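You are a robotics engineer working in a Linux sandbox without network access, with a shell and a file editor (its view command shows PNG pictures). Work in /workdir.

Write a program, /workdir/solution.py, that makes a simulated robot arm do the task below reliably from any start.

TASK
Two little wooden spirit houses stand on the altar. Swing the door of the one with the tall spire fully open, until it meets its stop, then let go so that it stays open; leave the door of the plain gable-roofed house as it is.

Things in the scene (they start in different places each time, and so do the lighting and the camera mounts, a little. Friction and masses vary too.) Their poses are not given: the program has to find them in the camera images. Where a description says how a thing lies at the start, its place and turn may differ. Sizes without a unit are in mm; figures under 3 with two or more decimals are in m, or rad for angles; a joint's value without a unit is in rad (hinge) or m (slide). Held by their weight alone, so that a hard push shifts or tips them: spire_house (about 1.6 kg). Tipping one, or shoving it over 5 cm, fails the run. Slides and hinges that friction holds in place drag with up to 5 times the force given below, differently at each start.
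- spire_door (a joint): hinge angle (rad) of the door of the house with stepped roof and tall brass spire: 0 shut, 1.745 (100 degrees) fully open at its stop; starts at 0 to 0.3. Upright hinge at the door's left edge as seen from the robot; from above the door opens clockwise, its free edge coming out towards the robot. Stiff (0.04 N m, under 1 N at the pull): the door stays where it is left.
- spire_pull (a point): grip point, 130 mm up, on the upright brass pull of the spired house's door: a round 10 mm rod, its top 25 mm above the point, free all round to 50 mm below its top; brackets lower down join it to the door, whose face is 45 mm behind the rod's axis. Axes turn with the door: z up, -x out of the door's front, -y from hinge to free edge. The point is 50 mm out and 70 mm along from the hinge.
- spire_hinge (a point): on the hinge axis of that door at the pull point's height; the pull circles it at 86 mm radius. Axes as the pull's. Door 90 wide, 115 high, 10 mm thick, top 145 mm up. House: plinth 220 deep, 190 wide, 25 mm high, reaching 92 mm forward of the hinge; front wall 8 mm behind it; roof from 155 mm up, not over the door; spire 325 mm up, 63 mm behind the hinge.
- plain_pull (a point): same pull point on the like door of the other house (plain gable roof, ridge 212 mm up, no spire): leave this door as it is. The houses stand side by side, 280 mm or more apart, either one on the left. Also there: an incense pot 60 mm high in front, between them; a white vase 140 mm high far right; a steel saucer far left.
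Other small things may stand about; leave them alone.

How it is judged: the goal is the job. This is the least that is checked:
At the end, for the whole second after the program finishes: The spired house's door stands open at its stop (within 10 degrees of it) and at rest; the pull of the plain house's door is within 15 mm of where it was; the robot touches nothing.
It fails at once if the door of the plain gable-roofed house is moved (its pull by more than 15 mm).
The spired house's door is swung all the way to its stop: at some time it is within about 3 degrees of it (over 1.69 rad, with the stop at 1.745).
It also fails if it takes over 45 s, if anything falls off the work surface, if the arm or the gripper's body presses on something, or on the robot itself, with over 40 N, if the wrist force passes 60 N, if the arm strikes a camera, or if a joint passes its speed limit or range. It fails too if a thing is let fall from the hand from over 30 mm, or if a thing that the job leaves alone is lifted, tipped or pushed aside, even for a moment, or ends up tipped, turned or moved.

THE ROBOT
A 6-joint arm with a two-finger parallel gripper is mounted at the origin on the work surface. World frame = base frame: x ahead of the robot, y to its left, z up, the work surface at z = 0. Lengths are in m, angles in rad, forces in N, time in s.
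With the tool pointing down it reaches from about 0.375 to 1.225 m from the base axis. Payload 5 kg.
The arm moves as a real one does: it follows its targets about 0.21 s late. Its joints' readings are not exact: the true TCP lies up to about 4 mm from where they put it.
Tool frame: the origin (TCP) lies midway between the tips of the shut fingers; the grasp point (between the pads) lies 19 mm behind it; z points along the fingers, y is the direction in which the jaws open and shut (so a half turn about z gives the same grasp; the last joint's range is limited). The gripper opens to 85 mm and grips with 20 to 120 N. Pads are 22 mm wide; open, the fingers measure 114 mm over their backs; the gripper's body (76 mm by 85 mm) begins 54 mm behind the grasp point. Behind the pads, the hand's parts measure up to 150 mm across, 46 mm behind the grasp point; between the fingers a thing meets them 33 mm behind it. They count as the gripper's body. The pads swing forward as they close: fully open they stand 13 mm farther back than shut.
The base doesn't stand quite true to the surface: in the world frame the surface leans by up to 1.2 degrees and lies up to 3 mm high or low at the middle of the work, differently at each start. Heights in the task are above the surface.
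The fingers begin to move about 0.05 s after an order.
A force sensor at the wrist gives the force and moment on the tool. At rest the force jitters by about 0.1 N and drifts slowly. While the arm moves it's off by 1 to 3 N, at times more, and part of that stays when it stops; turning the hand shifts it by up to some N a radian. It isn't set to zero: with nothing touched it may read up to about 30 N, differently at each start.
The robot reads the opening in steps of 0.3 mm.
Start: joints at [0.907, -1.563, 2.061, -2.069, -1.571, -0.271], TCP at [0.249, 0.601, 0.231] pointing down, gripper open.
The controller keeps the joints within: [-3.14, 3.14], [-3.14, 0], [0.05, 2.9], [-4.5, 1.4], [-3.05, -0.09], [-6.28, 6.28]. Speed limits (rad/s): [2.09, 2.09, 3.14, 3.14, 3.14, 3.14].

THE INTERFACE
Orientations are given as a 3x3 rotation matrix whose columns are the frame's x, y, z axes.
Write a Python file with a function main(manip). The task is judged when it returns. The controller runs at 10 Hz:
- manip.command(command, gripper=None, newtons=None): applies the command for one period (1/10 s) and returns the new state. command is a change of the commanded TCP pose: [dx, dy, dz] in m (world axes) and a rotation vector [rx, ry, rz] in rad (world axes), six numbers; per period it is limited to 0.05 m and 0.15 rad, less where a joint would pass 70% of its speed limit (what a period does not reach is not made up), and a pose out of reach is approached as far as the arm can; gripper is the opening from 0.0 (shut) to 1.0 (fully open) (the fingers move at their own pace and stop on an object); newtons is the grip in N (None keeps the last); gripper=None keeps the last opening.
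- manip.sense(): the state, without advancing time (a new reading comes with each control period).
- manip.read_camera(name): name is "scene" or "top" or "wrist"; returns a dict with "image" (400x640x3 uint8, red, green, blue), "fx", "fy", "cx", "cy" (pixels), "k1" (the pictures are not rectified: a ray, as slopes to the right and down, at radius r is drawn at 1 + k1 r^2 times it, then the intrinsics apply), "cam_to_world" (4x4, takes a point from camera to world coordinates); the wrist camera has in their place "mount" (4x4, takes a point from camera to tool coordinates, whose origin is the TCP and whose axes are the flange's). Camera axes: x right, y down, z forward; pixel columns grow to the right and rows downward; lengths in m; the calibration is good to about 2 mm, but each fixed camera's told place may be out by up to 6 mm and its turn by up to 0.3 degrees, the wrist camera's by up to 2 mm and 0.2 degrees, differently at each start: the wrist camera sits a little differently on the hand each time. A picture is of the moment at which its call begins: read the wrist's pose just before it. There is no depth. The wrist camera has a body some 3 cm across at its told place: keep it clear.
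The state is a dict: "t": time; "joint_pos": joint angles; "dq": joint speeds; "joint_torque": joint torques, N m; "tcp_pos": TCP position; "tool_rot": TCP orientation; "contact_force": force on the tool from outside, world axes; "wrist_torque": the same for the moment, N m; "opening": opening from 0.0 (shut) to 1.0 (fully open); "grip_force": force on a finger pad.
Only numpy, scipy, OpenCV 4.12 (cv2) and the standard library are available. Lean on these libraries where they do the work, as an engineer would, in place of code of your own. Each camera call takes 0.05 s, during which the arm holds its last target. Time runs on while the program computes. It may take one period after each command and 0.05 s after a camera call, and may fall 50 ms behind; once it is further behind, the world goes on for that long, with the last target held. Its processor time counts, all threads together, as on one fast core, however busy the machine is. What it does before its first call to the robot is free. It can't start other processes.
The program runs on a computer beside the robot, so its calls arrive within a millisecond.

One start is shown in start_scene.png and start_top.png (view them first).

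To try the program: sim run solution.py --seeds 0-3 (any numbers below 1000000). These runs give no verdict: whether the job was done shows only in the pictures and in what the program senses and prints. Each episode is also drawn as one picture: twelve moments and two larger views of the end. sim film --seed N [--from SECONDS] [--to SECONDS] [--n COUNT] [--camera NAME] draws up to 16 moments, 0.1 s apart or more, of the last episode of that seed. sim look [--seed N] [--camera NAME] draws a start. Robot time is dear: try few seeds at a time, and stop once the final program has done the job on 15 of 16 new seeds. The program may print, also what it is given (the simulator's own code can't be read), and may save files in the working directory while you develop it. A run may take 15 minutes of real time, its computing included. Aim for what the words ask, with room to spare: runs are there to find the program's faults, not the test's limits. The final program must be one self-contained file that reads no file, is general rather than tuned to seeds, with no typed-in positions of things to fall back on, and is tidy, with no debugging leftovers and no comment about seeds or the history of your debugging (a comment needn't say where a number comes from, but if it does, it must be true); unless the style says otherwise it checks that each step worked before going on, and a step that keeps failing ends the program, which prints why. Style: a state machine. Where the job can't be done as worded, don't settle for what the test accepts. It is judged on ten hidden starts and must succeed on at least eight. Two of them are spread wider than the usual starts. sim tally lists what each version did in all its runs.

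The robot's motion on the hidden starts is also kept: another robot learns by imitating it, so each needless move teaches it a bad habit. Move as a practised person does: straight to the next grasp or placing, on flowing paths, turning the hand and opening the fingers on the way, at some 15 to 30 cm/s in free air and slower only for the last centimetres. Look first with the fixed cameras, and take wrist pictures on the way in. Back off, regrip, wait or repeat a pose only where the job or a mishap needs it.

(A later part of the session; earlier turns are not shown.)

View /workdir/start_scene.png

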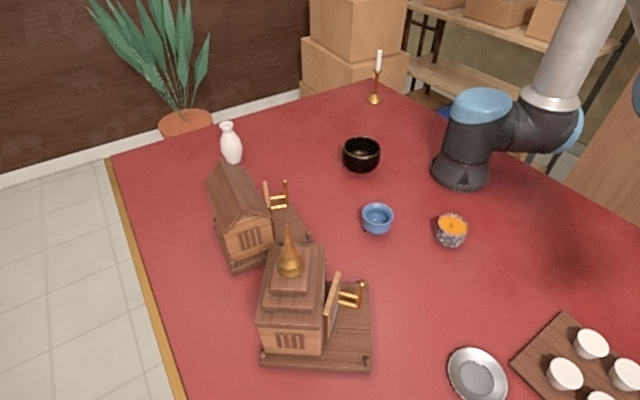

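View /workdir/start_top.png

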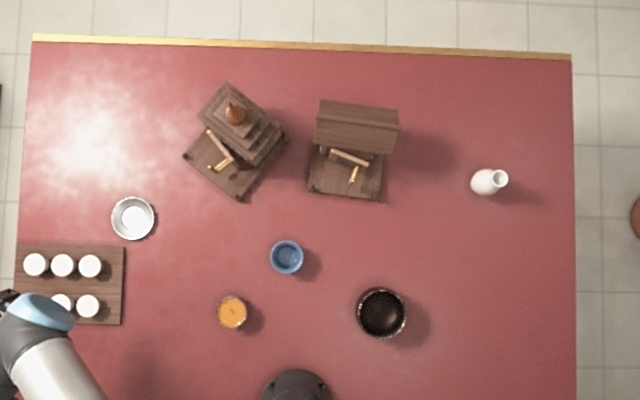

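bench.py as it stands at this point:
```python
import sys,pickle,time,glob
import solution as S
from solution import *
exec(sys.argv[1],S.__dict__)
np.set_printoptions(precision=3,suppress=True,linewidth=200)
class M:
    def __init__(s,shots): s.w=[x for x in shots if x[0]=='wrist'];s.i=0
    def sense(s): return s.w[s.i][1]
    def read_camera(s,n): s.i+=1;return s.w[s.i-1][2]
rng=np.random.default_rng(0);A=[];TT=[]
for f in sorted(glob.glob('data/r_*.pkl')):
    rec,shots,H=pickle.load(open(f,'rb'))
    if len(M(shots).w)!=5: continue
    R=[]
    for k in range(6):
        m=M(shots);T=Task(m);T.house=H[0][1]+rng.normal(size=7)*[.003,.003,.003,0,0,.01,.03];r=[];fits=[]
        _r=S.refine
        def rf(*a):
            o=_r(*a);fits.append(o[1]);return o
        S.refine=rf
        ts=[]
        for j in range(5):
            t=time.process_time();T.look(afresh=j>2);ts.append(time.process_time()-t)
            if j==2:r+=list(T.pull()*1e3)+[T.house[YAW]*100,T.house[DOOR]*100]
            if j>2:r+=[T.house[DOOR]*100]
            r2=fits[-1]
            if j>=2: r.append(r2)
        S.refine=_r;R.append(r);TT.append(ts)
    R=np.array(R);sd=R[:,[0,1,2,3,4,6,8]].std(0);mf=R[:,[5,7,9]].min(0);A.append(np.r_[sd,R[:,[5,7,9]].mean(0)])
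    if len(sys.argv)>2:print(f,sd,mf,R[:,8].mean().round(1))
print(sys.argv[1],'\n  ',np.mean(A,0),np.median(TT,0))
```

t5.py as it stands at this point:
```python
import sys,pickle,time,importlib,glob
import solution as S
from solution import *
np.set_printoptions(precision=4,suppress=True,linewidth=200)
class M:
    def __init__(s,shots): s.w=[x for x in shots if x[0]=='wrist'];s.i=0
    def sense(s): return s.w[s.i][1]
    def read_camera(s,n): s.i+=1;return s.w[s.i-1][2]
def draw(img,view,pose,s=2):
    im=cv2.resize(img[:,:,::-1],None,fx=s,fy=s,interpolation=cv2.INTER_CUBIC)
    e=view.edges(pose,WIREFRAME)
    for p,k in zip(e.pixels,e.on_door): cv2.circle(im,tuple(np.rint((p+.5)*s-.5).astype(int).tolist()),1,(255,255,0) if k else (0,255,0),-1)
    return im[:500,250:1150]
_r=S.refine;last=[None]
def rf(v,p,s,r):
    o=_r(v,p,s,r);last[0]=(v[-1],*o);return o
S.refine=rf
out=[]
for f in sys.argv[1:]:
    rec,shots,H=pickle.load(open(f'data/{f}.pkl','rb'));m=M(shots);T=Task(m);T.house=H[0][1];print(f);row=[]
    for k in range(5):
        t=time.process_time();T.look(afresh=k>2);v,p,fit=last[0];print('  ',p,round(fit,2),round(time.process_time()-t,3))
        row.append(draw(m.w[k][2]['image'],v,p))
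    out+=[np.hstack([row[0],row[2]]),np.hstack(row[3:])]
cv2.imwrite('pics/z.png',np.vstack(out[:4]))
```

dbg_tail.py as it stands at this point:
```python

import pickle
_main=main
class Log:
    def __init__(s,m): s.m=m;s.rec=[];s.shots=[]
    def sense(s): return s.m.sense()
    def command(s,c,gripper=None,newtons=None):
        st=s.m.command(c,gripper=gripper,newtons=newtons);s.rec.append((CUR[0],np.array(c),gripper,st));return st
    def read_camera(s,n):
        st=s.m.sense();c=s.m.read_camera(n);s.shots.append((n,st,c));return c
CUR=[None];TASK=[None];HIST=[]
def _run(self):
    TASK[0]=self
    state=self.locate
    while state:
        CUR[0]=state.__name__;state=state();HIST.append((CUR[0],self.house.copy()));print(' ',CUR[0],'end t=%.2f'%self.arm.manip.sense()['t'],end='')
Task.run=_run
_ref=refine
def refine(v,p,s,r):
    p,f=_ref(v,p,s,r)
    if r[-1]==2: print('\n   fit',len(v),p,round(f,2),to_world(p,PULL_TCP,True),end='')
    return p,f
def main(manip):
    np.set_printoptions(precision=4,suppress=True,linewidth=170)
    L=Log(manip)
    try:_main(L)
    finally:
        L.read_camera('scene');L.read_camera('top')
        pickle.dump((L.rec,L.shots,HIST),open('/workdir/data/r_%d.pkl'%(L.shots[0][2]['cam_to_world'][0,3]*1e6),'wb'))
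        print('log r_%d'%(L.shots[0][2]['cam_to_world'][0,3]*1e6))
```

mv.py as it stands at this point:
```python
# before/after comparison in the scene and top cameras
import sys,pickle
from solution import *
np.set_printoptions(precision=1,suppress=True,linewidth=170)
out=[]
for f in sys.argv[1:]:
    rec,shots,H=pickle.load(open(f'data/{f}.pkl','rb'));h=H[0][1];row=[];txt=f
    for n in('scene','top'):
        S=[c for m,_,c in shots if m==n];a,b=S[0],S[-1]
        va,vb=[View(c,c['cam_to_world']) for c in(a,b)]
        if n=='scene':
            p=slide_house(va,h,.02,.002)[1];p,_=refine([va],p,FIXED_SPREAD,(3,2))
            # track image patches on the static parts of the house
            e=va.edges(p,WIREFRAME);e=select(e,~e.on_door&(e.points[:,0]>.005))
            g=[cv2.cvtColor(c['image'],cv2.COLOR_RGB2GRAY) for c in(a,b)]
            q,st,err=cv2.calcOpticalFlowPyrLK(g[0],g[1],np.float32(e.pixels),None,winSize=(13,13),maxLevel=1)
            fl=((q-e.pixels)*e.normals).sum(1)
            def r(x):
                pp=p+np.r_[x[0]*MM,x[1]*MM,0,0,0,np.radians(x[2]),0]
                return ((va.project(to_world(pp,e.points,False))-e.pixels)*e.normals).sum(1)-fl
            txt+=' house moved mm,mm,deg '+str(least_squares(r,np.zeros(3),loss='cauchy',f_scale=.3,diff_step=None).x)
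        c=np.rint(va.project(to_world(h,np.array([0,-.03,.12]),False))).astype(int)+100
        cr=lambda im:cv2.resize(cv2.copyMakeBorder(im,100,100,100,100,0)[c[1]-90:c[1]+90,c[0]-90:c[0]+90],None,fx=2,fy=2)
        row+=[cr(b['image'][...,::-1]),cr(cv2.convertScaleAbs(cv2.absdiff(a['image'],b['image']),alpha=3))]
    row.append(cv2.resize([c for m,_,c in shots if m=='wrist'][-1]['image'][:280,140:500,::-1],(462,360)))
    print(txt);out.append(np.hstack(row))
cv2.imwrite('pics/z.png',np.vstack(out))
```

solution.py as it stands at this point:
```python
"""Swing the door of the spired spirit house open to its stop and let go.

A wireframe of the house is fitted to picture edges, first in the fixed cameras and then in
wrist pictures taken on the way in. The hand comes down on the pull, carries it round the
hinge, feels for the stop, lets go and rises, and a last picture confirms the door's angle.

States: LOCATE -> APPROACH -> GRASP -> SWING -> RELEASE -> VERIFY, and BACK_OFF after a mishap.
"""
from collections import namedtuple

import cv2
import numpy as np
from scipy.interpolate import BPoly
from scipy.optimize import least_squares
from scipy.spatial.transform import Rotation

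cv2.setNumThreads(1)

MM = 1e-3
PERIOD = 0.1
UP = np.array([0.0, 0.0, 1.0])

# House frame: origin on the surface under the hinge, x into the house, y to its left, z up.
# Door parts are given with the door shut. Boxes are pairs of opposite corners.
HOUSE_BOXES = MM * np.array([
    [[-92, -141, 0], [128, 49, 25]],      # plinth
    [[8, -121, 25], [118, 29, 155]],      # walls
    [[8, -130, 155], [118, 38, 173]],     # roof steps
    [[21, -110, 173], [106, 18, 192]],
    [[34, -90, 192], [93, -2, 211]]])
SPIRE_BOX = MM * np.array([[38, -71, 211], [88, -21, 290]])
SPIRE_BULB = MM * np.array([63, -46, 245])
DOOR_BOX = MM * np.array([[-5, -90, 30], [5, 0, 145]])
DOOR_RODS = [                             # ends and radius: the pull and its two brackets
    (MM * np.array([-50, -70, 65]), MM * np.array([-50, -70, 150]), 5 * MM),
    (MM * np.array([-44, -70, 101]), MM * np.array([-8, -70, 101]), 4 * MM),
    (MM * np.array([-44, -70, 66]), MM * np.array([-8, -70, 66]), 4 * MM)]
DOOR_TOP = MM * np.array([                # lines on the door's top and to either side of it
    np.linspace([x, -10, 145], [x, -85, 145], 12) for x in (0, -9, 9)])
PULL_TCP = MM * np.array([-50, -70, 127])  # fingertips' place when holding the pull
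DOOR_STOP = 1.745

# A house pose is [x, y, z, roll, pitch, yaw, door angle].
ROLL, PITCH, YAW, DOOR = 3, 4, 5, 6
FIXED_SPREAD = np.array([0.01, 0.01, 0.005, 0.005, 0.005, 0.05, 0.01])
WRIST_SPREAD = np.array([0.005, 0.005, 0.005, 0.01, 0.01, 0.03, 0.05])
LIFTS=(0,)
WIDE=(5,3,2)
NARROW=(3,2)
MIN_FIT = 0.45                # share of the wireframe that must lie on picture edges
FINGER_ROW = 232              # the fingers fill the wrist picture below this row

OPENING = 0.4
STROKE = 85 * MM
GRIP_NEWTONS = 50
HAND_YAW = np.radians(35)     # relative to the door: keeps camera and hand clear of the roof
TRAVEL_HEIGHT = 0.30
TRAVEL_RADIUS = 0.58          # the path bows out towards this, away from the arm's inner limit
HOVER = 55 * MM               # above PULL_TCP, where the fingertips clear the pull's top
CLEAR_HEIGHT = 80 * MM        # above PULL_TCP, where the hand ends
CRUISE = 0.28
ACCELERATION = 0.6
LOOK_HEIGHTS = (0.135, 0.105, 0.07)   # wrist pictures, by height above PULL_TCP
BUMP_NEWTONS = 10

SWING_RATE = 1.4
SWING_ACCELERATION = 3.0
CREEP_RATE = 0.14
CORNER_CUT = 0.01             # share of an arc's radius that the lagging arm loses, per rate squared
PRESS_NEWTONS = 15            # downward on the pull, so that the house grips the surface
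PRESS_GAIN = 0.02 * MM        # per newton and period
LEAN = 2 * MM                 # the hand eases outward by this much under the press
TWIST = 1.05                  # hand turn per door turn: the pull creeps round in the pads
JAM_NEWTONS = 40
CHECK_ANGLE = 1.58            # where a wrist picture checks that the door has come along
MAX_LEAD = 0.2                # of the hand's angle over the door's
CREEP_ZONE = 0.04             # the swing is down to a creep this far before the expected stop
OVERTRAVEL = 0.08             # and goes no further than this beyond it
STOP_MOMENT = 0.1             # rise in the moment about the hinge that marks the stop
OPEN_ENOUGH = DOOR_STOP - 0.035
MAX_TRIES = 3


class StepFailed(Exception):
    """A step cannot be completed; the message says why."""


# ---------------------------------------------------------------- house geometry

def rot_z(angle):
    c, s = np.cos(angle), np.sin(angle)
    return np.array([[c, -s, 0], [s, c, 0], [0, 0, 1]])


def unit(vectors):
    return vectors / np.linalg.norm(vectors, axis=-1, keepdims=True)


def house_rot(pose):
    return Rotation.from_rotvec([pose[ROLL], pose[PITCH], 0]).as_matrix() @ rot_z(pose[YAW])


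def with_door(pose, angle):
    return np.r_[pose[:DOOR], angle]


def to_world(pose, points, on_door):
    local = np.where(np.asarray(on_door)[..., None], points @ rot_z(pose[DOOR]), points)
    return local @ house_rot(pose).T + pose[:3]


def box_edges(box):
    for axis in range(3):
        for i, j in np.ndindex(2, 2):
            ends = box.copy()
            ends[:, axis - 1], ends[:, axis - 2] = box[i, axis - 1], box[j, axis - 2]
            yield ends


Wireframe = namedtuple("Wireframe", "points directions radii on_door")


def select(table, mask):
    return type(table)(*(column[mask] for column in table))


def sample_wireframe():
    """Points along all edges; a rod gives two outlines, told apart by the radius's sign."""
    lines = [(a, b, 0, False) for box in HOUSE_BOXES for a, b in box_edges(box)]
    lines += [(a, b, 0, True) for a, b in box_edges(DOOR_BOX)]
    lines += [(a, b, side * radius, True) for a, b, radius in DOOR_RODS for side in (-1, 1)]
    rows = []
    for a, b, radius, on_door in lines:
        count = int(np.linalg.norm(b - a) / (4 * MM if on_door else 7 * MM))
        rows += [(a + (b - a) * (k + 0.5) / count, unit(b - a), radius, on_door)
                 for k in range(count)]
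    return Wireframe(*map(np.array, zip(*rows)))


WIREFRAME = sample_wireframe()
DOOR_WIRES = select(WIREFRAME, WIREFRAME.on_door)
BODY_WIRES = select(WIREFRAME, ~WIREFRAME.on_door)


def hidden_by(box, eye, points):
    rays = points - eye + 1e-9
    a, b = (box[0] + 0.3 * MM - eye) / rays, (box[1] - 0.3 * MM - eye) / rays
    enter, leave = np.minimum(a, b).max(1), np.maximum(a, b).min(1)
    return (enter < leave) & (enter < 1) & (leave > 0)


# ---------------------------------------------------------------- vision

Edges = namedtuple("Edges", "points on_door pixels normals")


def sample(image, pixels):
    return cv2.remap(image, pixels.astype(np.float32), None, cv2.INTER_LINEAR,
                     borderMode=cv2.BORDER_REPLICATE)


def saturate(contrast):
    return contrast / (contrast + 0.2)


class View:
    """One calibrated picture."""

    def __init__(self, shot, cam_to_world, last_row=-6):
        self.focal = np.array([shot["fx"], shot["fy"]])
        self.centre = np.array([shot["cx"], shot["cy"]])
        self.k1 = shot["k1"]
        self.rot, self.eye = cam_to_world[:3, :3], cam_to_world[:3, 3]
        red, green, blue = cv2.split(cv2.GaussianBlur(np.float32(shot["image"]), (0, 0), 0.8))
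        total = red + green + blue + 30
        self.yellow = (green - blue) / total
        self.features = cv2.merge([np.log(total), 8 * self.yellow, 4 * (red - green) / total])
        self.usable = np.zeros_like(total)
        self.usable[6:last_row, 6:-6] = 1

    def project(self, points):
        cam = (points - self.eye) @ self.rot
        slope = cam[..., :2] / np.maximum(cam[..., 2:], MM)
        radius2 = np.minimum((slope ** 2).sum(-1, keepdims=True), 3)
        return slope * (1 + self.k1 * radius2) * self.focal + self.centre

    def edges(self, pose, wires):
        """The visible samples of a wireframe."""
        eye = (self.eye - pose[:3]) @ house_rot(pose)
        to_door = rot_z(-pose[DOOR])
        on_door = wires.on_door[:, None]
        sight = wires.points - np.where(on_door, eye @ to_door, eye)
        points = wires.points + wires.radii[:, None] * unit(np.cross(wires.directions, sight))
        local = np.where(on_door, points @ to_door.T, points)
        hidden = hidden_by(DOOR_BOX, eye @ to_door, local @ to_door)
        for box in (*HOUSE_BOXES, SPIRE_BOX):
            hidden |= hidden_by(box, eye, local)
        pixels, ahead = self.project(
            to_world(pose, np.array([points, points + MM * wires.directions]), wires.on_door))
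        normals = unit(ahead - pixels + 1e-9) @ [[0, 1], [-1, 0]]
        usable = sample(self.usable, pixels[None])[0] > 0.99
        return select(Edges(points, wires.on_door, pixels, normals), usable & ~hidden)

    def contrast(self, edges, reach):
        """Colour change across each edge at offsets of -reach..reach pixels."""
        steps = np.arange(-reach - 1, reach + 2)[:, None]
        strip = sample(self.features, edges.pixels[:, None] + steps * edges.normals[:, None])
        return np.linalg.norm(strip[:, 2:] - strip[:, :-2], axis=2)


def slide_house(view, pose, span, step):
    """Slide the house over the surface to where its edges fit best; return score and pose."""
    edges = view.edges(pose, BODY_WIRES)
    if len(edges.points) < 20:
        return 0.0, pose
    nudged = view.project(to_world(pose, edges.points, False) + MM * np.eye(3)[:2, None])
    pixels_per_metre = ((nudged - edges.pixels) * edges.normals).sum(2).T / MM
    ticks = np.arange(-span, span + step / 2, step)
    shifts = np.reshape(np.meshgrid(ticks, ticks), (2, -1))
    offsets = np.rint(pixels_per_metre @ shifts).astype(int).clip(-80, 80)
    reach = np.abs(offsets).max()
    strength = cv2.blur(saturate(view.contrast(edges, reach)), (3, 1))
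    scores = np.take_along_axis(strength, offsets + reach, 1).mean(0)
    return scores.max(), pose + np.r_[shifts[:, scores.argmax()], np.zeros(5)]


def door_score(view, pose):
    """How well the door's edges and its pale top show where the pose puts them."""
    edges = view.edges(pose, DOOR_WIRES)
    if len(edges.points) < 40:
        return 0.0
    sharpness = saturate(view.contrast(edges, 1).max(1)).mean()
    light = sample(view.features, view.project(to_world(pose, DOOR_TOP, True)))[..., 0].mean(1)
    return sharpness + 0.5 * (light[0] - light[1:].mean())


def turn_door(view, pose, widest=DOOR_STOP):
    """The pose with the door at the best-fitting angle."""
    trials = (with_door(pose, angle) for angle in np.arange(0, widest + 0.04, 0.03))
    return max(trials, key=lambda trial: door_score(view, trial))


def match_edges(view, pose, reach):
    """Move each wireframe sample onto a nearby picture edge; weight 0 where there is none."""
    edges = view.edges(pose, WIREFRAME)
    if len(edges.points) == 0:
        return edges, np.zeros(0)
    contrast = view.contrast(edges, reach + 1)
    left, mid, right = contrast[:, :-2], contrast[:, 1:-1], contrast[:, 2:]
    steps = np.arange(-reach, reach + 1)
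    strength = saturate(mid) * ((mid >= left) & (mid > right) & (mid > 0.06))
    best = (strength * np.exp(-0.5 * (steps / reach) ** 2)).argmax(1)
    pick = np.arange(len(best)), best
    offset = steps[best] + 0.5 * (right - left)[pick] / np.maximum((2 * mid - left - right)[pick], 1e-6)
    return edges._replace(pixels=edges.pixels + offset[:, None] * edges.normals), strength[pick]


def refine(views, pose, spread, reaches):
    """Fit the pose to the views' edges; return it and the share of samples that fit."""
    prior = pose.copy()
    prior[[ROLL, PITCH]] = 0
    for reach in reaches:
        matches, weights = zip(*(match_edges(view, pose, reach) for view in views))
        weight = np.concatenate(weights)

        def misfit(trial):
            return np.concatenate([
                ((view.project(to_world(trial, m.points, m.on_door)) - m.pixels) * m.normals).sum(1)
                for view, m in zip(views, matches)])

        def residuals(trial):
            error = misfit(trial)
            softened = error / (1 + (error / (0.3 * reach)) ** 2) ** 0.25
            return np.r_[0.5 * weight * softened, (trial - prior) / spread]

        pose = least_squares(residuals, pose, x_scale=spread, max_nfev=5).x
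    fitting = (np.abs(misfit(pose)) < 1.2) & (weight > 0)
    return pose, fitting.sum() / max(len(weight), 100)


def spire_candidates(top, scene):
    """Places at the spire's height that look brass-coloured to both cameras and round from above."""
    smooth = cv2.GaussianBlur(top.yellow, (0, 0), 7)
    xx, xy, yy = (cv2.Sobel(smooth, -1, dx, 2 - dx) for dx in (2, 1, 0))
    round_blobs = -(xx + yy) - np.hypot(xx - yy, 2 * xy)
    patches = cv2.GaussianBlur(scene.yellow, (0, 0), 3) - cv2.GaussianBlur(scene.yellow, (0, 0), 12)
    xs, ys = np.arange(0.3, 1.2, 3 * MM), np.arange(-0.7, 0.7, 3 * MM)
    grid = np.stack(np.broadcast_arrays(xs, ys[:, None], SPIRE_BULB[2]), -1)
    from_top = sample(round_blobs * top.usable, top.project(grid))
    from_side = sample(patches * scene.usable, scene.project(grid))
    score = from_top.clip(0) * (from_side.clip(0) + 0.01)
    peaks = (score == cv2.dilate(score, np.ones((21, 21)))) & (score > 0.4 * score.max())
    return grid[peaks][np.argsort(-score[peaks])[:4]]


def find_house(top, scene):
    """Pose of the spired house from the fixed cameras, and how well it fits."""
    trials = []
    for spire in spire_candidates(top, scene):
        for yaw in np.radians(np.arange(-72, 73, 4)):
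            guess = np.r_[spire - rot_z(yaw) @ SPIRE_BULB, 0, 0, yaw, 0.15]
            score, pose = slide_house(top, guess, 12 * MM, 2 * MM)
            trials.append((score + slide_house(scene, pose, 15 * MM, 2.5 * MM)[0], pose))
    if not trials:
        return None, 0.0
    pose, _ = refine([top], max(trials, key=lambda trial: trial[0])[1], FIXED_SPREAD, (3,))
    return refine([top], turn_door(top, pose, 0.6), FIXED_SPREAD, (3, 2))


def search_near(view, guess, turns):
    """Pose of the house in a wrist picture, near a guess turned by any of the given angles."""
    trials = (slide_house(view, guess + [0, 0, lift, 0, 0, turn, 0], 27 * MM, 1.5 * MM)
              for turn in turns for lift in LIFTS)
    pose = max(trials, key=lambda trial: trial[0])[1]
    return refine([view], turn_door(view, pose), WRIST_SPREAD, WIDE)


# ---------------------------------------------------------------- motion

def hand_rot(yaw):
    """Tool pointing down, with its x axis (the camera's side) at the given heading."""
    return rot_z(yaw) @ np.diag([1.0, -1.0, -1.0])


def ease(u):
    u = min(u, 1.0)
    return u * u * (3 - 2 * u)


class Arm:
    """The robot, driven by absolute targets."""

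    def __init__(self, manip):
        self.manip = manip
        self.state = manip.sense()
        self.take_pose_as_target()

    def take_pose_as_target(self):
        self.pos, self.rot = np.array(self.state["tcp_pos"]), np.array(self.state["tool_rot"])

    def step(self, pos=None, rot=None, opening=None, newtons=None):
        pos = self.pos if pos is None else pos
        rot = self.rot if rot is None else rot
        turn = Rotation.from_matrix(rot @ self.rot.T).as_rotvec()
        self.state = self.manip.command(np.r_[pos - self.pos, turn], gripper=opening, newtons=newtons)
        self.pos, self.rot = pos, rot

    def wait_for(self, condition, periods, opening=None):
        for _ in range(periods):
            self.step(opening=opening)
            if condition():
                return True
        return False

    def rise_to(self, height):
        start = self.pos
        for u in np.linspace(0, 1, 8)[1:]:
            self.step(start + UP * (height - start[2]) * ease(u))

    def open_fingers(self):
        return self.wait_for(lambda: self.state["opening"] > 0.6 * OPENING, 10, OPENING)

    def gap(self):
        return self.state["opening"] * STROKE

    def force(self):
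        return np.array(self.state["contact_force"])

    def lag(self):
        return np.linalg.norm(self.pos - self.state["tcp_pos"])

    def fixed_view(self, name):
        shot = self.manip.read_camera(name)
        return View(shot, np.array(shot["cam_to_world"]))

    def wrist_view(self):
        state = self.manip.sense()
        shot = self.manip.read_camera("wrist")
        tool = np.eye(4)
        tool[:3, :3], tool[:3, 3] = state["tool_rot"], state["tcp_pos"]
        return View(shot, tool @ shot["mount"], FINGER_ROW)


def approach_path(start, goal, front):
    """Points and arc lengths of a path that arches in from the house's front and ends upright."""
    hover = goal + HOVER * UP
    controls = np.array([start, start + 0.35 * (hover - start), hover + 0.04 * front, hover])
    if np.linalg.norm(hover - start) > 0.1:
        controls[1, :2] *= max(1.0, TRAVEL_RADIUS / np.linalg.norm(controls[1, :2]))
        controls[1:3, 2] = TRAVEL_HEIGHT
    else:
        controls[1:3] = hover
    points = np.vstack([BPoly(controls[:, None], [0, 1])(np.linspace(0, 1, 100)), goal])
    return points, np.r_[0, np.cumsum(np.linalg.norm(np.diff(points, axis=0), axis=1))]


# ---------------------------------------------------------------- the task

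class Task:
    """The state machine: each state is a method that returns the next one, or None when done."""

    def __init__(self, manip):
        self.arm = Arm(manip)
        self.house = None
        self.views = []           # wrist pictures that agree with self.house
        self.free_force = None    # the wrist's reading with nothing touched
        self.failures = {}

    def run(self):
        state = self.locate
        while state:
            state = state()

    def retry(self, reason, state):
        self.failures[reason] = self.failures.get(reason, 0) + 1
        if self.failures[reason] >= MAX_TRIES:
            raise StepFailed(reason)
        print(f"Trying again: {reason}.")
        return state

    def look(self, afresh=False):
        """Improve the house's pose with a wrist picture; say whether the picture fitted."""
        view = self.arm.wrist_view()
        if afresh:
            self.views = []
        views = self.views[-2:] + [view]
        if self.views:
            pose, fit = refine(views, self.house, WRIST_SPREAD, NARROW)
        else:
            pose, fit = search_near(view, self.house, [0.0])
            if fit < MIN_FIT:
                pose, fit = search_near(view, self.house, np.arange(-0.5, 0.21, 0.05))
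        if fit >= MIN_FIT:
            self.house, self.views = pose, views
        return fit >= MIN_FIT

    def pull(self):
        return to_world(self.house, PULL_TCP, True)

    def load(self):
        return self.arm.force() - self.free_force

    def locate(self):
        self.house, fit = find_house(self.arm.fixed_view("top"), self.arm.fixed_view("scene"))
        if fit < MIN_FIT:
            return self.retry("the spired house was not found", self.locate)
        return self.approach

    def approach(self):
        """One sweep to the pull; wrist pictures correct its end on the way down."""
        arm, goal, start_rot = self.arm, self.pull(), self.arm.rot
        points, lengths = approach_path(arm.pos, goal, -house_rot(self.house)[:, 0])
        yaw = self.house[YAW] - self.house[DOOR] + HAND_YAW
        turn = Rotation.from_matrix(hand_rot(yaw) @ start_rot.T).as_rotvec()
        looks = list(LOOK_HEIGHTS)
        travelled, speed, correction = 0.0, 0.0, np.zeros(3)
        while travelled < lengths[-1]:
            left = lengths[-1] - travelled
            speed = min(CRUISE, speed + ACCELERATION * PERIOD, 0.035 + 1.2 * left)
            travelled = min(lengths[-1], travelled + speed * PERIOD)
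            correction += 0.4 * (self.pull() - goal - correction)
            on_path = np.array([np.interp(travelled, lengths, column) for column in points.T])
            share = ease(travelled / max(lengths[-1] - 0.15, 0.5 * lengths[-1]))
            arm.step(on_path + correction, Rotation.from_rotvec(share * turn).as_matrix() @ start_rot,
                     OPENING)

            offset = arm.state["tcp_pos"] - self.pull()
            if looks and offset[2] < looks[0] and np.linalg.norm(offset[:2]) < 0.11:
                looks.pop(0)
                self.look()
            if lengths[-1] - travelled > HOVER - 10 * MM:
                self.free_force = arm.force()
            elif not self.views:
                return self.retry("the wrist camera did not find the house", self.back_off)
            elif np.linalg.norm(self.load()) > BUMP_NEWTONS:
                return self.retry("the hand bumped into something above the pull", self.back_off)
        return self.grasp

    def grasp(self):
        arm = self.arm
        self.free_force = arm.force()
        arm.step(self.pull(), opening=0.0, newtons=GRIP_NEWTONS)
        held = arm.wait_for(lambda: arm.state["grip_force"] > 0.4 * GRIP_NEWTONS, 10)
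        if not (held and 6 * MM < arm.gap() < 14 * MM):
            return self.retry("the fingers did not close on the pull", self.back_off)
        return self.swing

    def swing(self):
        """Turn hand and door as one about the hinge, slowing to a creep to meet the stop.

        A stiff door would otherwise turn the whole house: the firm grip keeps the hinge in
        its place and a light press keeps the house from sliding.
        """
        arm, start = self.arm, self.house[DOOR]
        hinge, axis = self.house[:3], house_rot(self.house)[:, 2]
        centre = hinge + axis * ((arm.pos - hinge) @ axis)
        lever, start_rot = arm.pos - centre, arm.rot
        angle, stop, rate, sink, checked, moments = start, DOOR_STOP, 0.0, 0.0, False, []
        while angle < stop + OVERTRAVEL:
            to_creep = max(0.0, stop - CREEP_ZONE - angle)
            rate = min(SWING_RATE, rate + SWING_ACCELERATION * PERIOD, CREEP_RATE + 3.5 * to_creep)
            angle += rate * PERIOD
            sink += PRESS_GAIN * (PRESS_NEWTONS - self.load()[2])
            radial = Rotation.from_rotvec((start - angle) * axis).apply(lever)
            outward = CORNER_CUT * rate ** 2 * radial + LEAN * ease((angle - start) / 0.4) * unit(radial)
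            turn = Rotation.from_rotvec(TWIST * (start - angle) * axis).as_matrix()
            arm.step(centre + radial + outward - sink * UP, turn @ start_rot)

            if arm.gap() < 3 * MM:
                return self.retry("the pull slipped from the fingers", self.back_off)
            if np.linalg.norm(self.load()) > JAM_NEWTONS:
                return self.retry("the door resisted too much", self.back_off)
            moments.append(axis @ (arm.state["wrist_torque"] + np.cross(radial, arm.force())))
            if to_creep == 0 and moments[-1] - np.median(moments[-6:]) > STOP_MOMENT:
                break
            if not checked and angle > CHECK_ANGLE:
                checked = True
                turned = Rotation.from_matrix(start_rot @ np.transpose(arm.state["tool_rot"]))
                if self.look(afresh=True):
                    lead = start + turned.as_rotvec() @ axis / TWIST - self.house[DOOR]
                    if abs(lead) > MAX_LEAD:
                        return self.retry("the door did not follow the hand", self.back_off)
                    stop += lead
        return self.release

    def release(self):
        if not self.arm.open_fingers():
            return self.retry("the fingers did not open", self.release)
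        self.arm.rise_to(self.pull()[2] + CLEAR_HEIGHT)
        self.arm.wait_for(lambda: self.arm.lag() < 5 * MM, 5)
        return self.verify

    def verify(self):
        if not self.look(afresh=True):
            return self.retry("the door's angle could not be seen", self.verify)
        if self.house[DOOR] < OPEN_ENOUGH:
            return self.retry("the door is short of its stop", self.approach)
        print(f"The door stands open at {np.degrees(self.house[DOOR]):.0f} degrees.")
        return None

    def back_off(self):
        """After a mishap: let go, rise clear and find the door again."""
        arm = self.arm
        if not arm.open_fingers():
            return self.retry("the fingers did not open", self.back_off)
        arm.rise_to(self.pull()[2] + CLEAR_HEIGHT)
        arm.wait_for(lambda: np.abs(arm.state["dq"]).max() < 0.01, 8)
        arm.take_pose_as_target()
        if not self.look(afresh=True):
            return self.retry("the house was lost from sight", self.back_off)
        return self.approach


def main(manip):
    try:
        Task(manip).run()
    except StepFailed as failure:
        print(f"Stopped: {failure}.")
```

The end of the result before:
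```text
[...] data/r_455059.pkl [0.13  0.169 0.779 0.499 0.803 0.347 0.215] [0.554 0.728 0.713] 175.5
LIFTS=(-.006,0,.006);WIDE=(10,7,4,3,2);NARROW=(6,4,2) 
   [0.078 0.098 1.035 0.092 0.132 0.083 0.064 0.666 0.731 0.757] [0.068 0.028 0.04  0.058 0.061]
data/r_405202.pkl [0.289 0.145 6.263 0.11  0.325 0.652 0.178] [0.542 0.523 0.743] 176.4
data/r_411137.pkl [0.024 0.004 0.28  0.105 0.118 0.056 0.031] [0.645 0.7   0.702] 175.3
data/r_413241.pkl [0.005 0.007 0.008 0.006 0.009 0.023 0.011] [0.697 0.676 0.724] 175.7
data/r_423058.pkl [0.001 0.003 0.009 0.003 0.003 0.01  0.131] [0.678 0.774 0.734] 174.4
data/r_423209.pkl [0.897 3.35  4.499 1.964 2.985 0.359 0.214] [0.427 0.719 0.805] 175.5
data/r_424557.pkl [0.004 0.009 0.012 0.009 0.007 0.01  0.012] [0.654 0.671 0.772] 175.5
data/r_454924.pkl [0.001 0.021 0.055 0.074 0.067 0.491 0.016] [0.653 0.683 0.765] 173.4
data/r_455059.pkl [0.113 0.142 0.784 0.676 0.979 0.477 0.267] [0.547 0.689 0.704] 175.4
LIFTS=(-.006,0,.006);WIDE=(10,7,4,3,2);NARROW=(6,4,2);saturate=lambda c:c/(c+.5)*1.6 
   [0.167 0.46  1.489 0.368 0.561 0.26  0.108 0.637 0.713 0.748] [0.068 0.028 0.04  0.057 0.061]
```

```bash
cd /workdir; export OMP_NUM_THREADS=1 OPENBLAS_NUM_THREADS=1
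sed -i 's/^    R=np.array(R);sd/    R=np.array(R)\n    if len(sys.argv)>3 and sys.argv[3] in f:print(R)\n    sd/' bench.py
python3 bench.py "LIFTS=(-.012,-.006,0,.006,.012);WIDE=(10,7,4,3,2);NARROW=(6,4,2)" v 405202 >b2 &  python3 bench.py "LIFTS=(-.012,-.006,0,.006,.012);WIDE=(10,7,4,3,2);NARROW=(10,6,4,2);WRIST_SPREAD[2]=.01" v 405202 >b3; wait; cat b2 b3
sed -i 's/^out=\[\]/out=[];S.LIFTS=(-.012,-.006,0,.006,.012);S.WIDE=(10,7,4,3,2);S.NARROW=(6,4,2)/' t5.py; python3 t5.py r_405202 r_455059
```

View /workdir/pics/z.png

```text
[[ 598.667 -206.25   132.475   44.273    5.534    0.636  144.103    0.773  176.283    0.755]
 [ 598.648 -206.215  132.488   44.239    5.564    0.642  144.067    0.764  176.288    0.757]
 [ 598.665 -206.249  132.434   44.274    5.548    0.635  144.105    0.76   176.257    0.748]
 [ 598.659 -206.219  132.532   44.254    5.531    0.633  144.092    0.76   176.245    0.752]
 [ 598.66  -206.245  132.468   44.271    5.547    0.636  144.103    0.756  176.286    0.755]
 [ 598.66  -206.235  132.508   44.264    5.542    0.638  144.117    0.778  176.279    0.76 ]]
data/r_405202.pkl [0.006 0.014 0.031 0.013 0.011 0.015 0.016] [0.633 0.756 0.748] 176.3
data/r_411137.pkl [0.002 0.012 0.043 0.029 0.024 0.042 0.006] [0.662 0.712 0.714] 175.0
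data/r_413241.pkl [0.394 1.789 3.174 0.012 1.651 0.074 0.018] [0.474 0.688 0.742] 175.4
data/r_423058.pkl [0.001 0.003 0.008 0.002 0.003 0.016 0.016] [0.698 0.777 0.739] 174.5
data/r_423209.pkl [0.004 0.01  0.027 0.027 0.028 0.006 0.009] [0.674 0.763 0.814] 175.6
data/r_424557.pkl [0.004 0.012 0.033 0.015 0.012 0.011 0.014] [0.676 0.678 0.772] 175.5
data/r_454924.pkl [0.045 0.023 0.422 0.13  0.123 0.051 0.1  ] [0.717 0.735 0.774] 173.7
data/r_455059.pkl [0.148 0.173 0.751 0.454 0.734 0.328 0.214] [0.554 0.728 0.713] 175.5
LIFTS=(-.012,-.006,0,.006,.012);WIDE=(10,7,4,3,2);NARROW=(6,4,2) 
   [0.076 0.255 0.561 0.085 0.323 0.068 0.049 0.667 0.737 0.757] [0.082 0.031 0.044 0.069 0.074]
[[ 598.705 -206.459  132.207   44.414    5.351    0.625  144.643    0.733  176.312    0.752]
 [ 598.711 -206.424  132.268   44.389    5.328    0.629  144.711    0.732  176.601    0.748]
 [ 598.709 -206.416  132.239   44.376    5.34     0.625  144.557    0.742  176.285    0.752]
 [ 598.742 -206.398  132.255   44.371    5.287    0.633  144.185    0.751  176.288    0.75 ]
 [ 598.73  -206.406  132.221   44.372    5.323    0.633  144.108    0.747  176.265    0.75 ]
 [ 598.716 -206.432  132.226   44.392    5.332    0.626  144.607    0.742  176.311    0.752]]
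data/r_405202.pkl [0.013 0.02  0.021 0.015 0.02  0.233 0.116] [0.625 0.732 0.748] 176.3
data/r_411137.pkl [0.007 0.007 0.043 0.006 0.005 0.052 0.01 ] [0.648 0.712 0.714] 175.1
data/r_413241.pkl [0.565 1.563 3.243 0.033 1.278 0.057 0.012] [0.475 0.696 0.744] 175.4
data/r_423058.pkl [0.001 0.004 0.004 0.004 0.002 0.017 0.007] [0.697 0.803 0.742] 174.5
data/r_423209.pkl [0.013 0.014 0.017 0.009 0.019 0.027 0.012] [0.569 0.732 0.811] 175.6
data/r_424557.pkl [0.004 0.012 0.014 0.009 0.004 0.014 0.012] [0.666 0.684 0.772] 175.5
data/r_454924.pkl [0.001 0.01  0.019 0.028 0.025 0.107 0.011] [0.7   0.748 0.775] 173.5
data/r_455059.pkl [0.063 0.103 0.361 0.251 0.407 0.095 0.017] [0.553 0.748 0.719] 175.3
LIFTS=(-.012,-.006,0,.006,.012);WIDE=(10,7,4,3,2);NARROW=(10,6,4,2);WRIST_SPREAD[2]=.01 
   [0.083 0.216 0.465 0.044 0.22  0.075 0.025 0.648 0.741 0.756] [0.083 0.041 0.057 0.068 0.073]
r_405202
   [ 0.6208 -0.1224  0.0073 -0.0046 -0.0244  0.4376  0.0503] 0.66 0.091
   [ 0.6221 -0.123   0.0062 -0.0051 -0.0305  0.4422  0.055 ] 0.65 0.031
   [ 0.6226 -0.1231  0.0058 -0.0045 -0.0323  0.4427  0.0555] 0.63 0.044
   [ 0.6194 -0.1238  0.0042 -0.0063 -0.0083  0.452   1.4411] 0.75 0.065
   [ 0.6197 -0.1247  0.0048 -0.0145 -0.0115  0.4541  1.7627] 0.75 0.067
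r_455059
   [ 0.6705  0.2307 -0.0023 -0.0002  0.0009 -0.6529  0.0267] 0.59 0.069
   [ 0.6704  0.2318 -0.0029  0.0007  0.0037 -0.6426  0.044 ] 0.59 0.027
   [ 0.6706  0.2325 -0.0014  0.0011  0.0087 -0.6429  0.0565] 0.56 0.039
   [ 0.6732  0.2344  0.0025  0.0017  0.0072 -0.6559  1.3913] 0.75 0.064
   [ 0.673   0.2334  0.0016 -0.0023  0.0078 -0.6532  1.7529] 0.72 0.069
```

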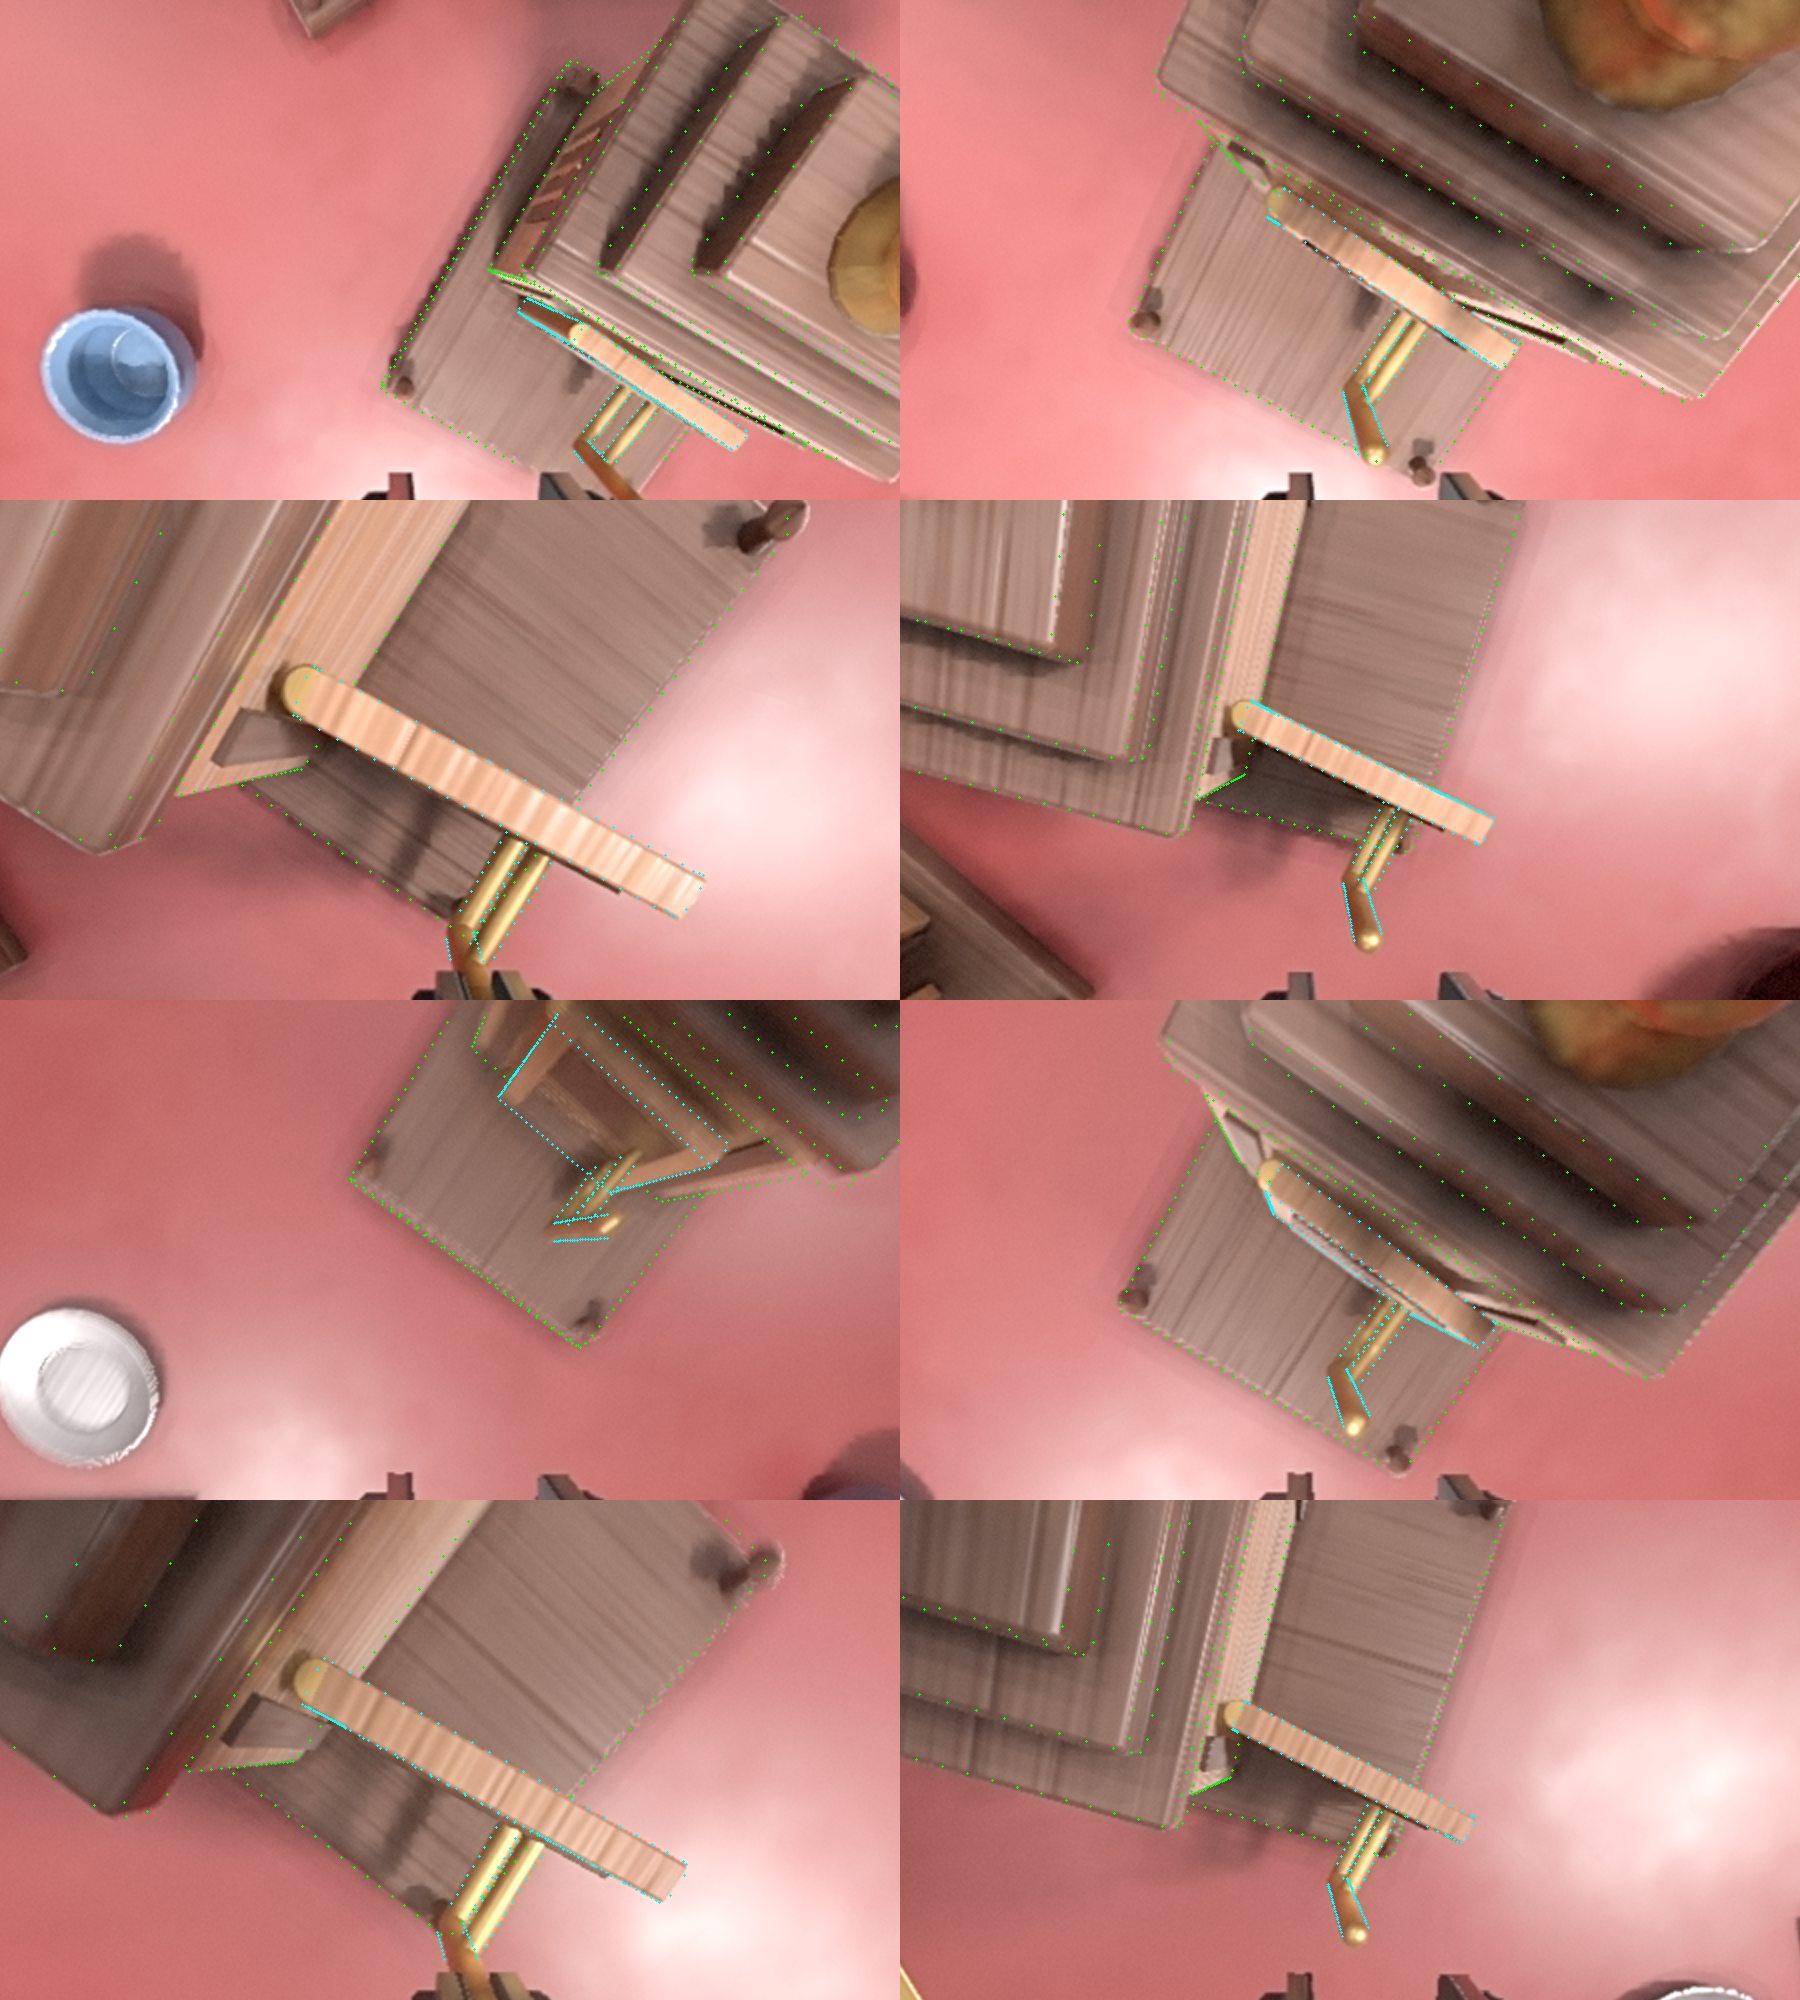

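```bash
cd /workdir; export OMP_NUM_THREADS=1 OPENBLAS_NUM_THREADS=1; python3 - <<'E'
s=open('solution.py').read()
def rep(a,b,n=1):
    global s
    assert s.count(a)==n,(a,s.count(a))
    s=s.replace(a,b)
def between(a,b,new):
    global s
    i=s.index(a);j=s.index(b,i);s=s[:i]+new+s[j:]
rep("LIFTS=(0,)\nWIDE=(5,3,2)\nNARROW=(3,2)\n","")
between("def refine(","def spire_candidates",'''def refine(view, pose, spread, reaches):
    """Fit the pose to the picture's edges; return it and the share of samples that fit."""
    prior = pose.copy()
    prior[[ROLL, PITCH]] = 0

    def misfit(trial, edges):
        pixels = view.project(to_world(trial, edges.points, edges.on_door))
        return ((pixels - edges.pixels) * edges.normals).sum(1)

    def residuals(trial, edges, weight, scale):
        error = misfit(trial, edges)
        softened = error / (1 + (error / scale) ** 2) ** 0.25
        return np.r_[0.5 * weight * softened, (trial - prior) / spread]

    for reach in reaches:
        edges, weight = match_edges(view, pose, reach)
        pose = least_squares(residuals, pose, x_scale=spread, max_nfev=5,
                             args=(edges, weight, 0.3 * reach)).x
    fitting = (np.abs(misfit(pose, edges)) < 1.2) & (weight > 0)
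    return pose, fitting.sum() / max(len(weight), 100)


''')
rep("refine([top],","refine(top,",2)
between("def search_near","# ---------------------------------------------------------------- motion",'''def search_near(view, guess, turns):
    """Pose of the house in a wrist picture, near a guess turned by any of the given angles."""
    trials = [slide_house(view, guess + [0, 0, lift, 0, 0, turn, 0], 27 * MM, 1.5 * MM)
              for turn in turns for lift in MM * np.arange(-12, 13, 6)]
    best = turn_door(view, max(trials, key=lambda trial: trial[0])[1])
    fits = (refine(view, start, WRIST_SPREAD, (10, 7, 4, 3, 2))
            for start in (best, with_door(guess, best[DOOR])))
    return max(fits, key=lambda fit: fit[1])


''')
between("    def look(self","    def pull",'''    def look(self):
        """Update the house's pose from a wrist picture; say whether the picture fitted."""
        view = self.arm.wrist_view()
        pose, fit = search_near(view, self.house, [0.0])
        if fit < MIN_FIT:
            pose, fit = search_near(view, self.house, np.arange(-0.4, 0.11, 0.05))
        if fit >= MIN_FIT:
            self.house = pose
        return fit >= MIN_FIT

''')
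s=s.replace("look(afresh=True)","look()")
rep("        self.views = []           # wrist pictures that agree with self.house\n","")
rep("                self.look()\n","                seen = self.look() or seen\n")
rep("elif not self.views:","elif not seen:")
rep("looks = list(LOOK_HEIGHTS)","looks, seen = list(LOOK_HEIGHTS), False")
open('solution.py','w').write(s)
for f in ('bench.py','t5.py'):
    t=open(f).read().replace('afresh=j>2','').replace('afresh=k>2','').replace('S.refine','S.search_near').replace('rf(v,p,s,r)','rf(v,p,s)').replace('_r(v,p,s,r)','_r(v,p,s)').replace('v[-1]','v');open(f,'w').write(t)
t=open('dbg_tail.py').read();i=t.index('_ref=refine');j=t.index('def main')
open('dbg_tail.py','w').write(t[:i]+'''def _wrap(fn):
    def g(*a):
        p,f=fn(*a);print('\\n   fit',p,round(f,2),to_world(p,PULL_TCP,True),end='');return p,f
    return g
search_near=_wrap(search_near);find_house=_wrap(find_house)
'''+t[j:])
t=open('mv.py').read().replace('refine([va]','refine(va');open('mv.py','w').write(t)
E
python3 bench.py pass v 455059; python3 t5.py r_455059 r_413241 r_405202 r_423209 r_424557
```

```text
data/r_405202.pkl [0.011 0.064 0.245 0.016 0.124 0.078 0.029] [0.732 0.724 0.75 ] 176.3
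data/r_411137.pkl [0.016 0.006 0.016 0.025 0.027 0.024 0.023] [0.735 0.712 0.717] 175.1
data/r_413241.pkl [0.007 0.008 0.028 0.018 0.007 0.017 0.004] [0.625 0.723 0.747] 175.4
data/r_423058.pkl [0.004 0.005 0.009 0.007 0.003 0.013 0.136] [0.688 0.806 0.737] 174.4
data/r_423209.pkl [0.084 0.085 0.611 0.02  0.017 0.031 0.017] [0.654 0.771 0.817] 175.6
data/r_424557.pkl [0.011 0.015 0.027 0.014 0.008 0.224 0.035] [0.666 0.687 0.772] 175.4
data/r_454924.pkl [0.002 0.01  0.012 0.008 0.007 0.039 0.022] [0.748 0.757 0.772] 173.8
[[588.714 211.832 127.111 -63.511   7.172   0.739 139.339   0.744 175.304   0.716]
 [588.826 211.889 127.207 -64.134   6.511   0.755 138.776   0.744 175.215   0.737]
 [588.88  211.96  127.48  -63.951   6.659   0.749 139.615   0.738 175.336   0.719]
 [588.746 211.873 127.195 -63.68    7.01    0.739 139.554   0.734 175.325   0.719]
 [588.835 211.881 127.191 -64.179   6.45    0.749 138.772   0.738 175.258   0.722]
 [588.743 211.866 127.187 -63.682   7.003   0.736 139.675   0.741 175.681   0.71 ]]
data/r_455059.pkl [0.06  0.039 0.117 0.249 0.274 0.378 0.152] [0.736 0.734 0.71 ] 175.4
pass 
   [0.024 0.029 0.133 0.045 0.058 0.101 0.052 0.706 0.746 0.757] [0.127 0.121 0.118 0.101 0.109]
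r_455059
   [ 0.6705  0.2307 -0.0023 -0.0002  0.0009 -0.6529  0.0267] 0.59 0.115
   [ 0.6713  0.2325 -0.0017  0.0022  0.0035 -0.6455  0.0491] 0.62 0.116
   [ 0.6716  0.2331 -0.0002  0.0036  0.0053 -0.6389  0.0683] 0.75 0.117
   [ 0.6731  0.2344  0.0021  0.002   0.0082 -0.6548  1.3921] 0.73 0.099
   [ 0.673   0.2335  0.0015 -0.0022  0.0078 -0.6531  1.7528] 0.72 0.105
r_413241
   [ 0.5776 -0.0946  0.0011  0.009  -0.0135 -0.2189  0.0425] 0.71 0.121
   [ 0.5782 -0.0959  0.0005  0.005  -0.0155 -0.2226  0.0376] 0.66 0.116
   [ 0.5801 -0.0964  0.0009 -0.0012 -0.0244 -0.2265  0.0274] 0.63 0.118
   [ 0.5794 -0.096   0.0002 -0.0029 -0.0075 -0.2332  1.3828] 0.73 0.097
   [ 0.5796 -0.0953  0.0038  0.0005 -0.0086 -0.2293  1.754 ] 0.75 0.107
r_405202
   [ 0.6208 -0.1224  0.0073 -0.0046 -0.0244  0.4376  0.0503] 0.66 0.135
   [ 0.6203 -0.1226  0.0079 -0.0017 -0.0159  0.4439  0.0558] 0.57 0.117
   [ 0.622  -0.1229  0.0058  0.0067 -0.0159  0.4431  0.0681] 0.77 0.118
   [ 0.6197 -0.1236  0.0055 -0.0056 -0.0087  0.4654  1.4555] 0.73 0.097
   [ 0.6197 -0.1248  0.0051 -0.0146 -0.0105  0.4573  1.7676] 0.75 0.11
r_423209
   [ 0.5987 -0.3034  0.0026 -0.0006 -0.0039 -0.3135  0.137 ] 0.67 0.126
   [ 0.5989 -0.3036  0.0017  0.0022 -0.0057 -0.3143  0.133 ] 0.66 0.128
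   [ 0.5996 -0.3041  0.0009  0.0024 -0.0068 -0.3117  0.1372] 0.67 0.121
   [ 0.5995 -0.3026  0.0004  0.0011 -0.0016 -0.3178  1.3627] 0.77 0.101
   [ 0.6    -0.3024  0.0007 -0.0035 -0.0018 -0.3222  1.7565] 0.82 0.108
r_424557
   [ 0.6836 -0.0777  0.0012  0.0078  0.0023 -0.3712  0.3087] 0.72 0.116
   [ 0.6846 -0.078   0.002   0.0028 -0.0008 -0.3716  0.3095] 0.7 0.118
   [ 0.6846 -0.0776  0.0009  0.006  -0.     -0.3768  0.2953] 0.68 0.122
   [ 0.6852 -0.0801  0.0026 -0.009   0.0023 -0.383   1.3894] 0.69 0.108
   [ 0.6858 -0.0781  0.0017  0.0037  0.0004 -0.3969  1.7547] 0.78 0.115
```

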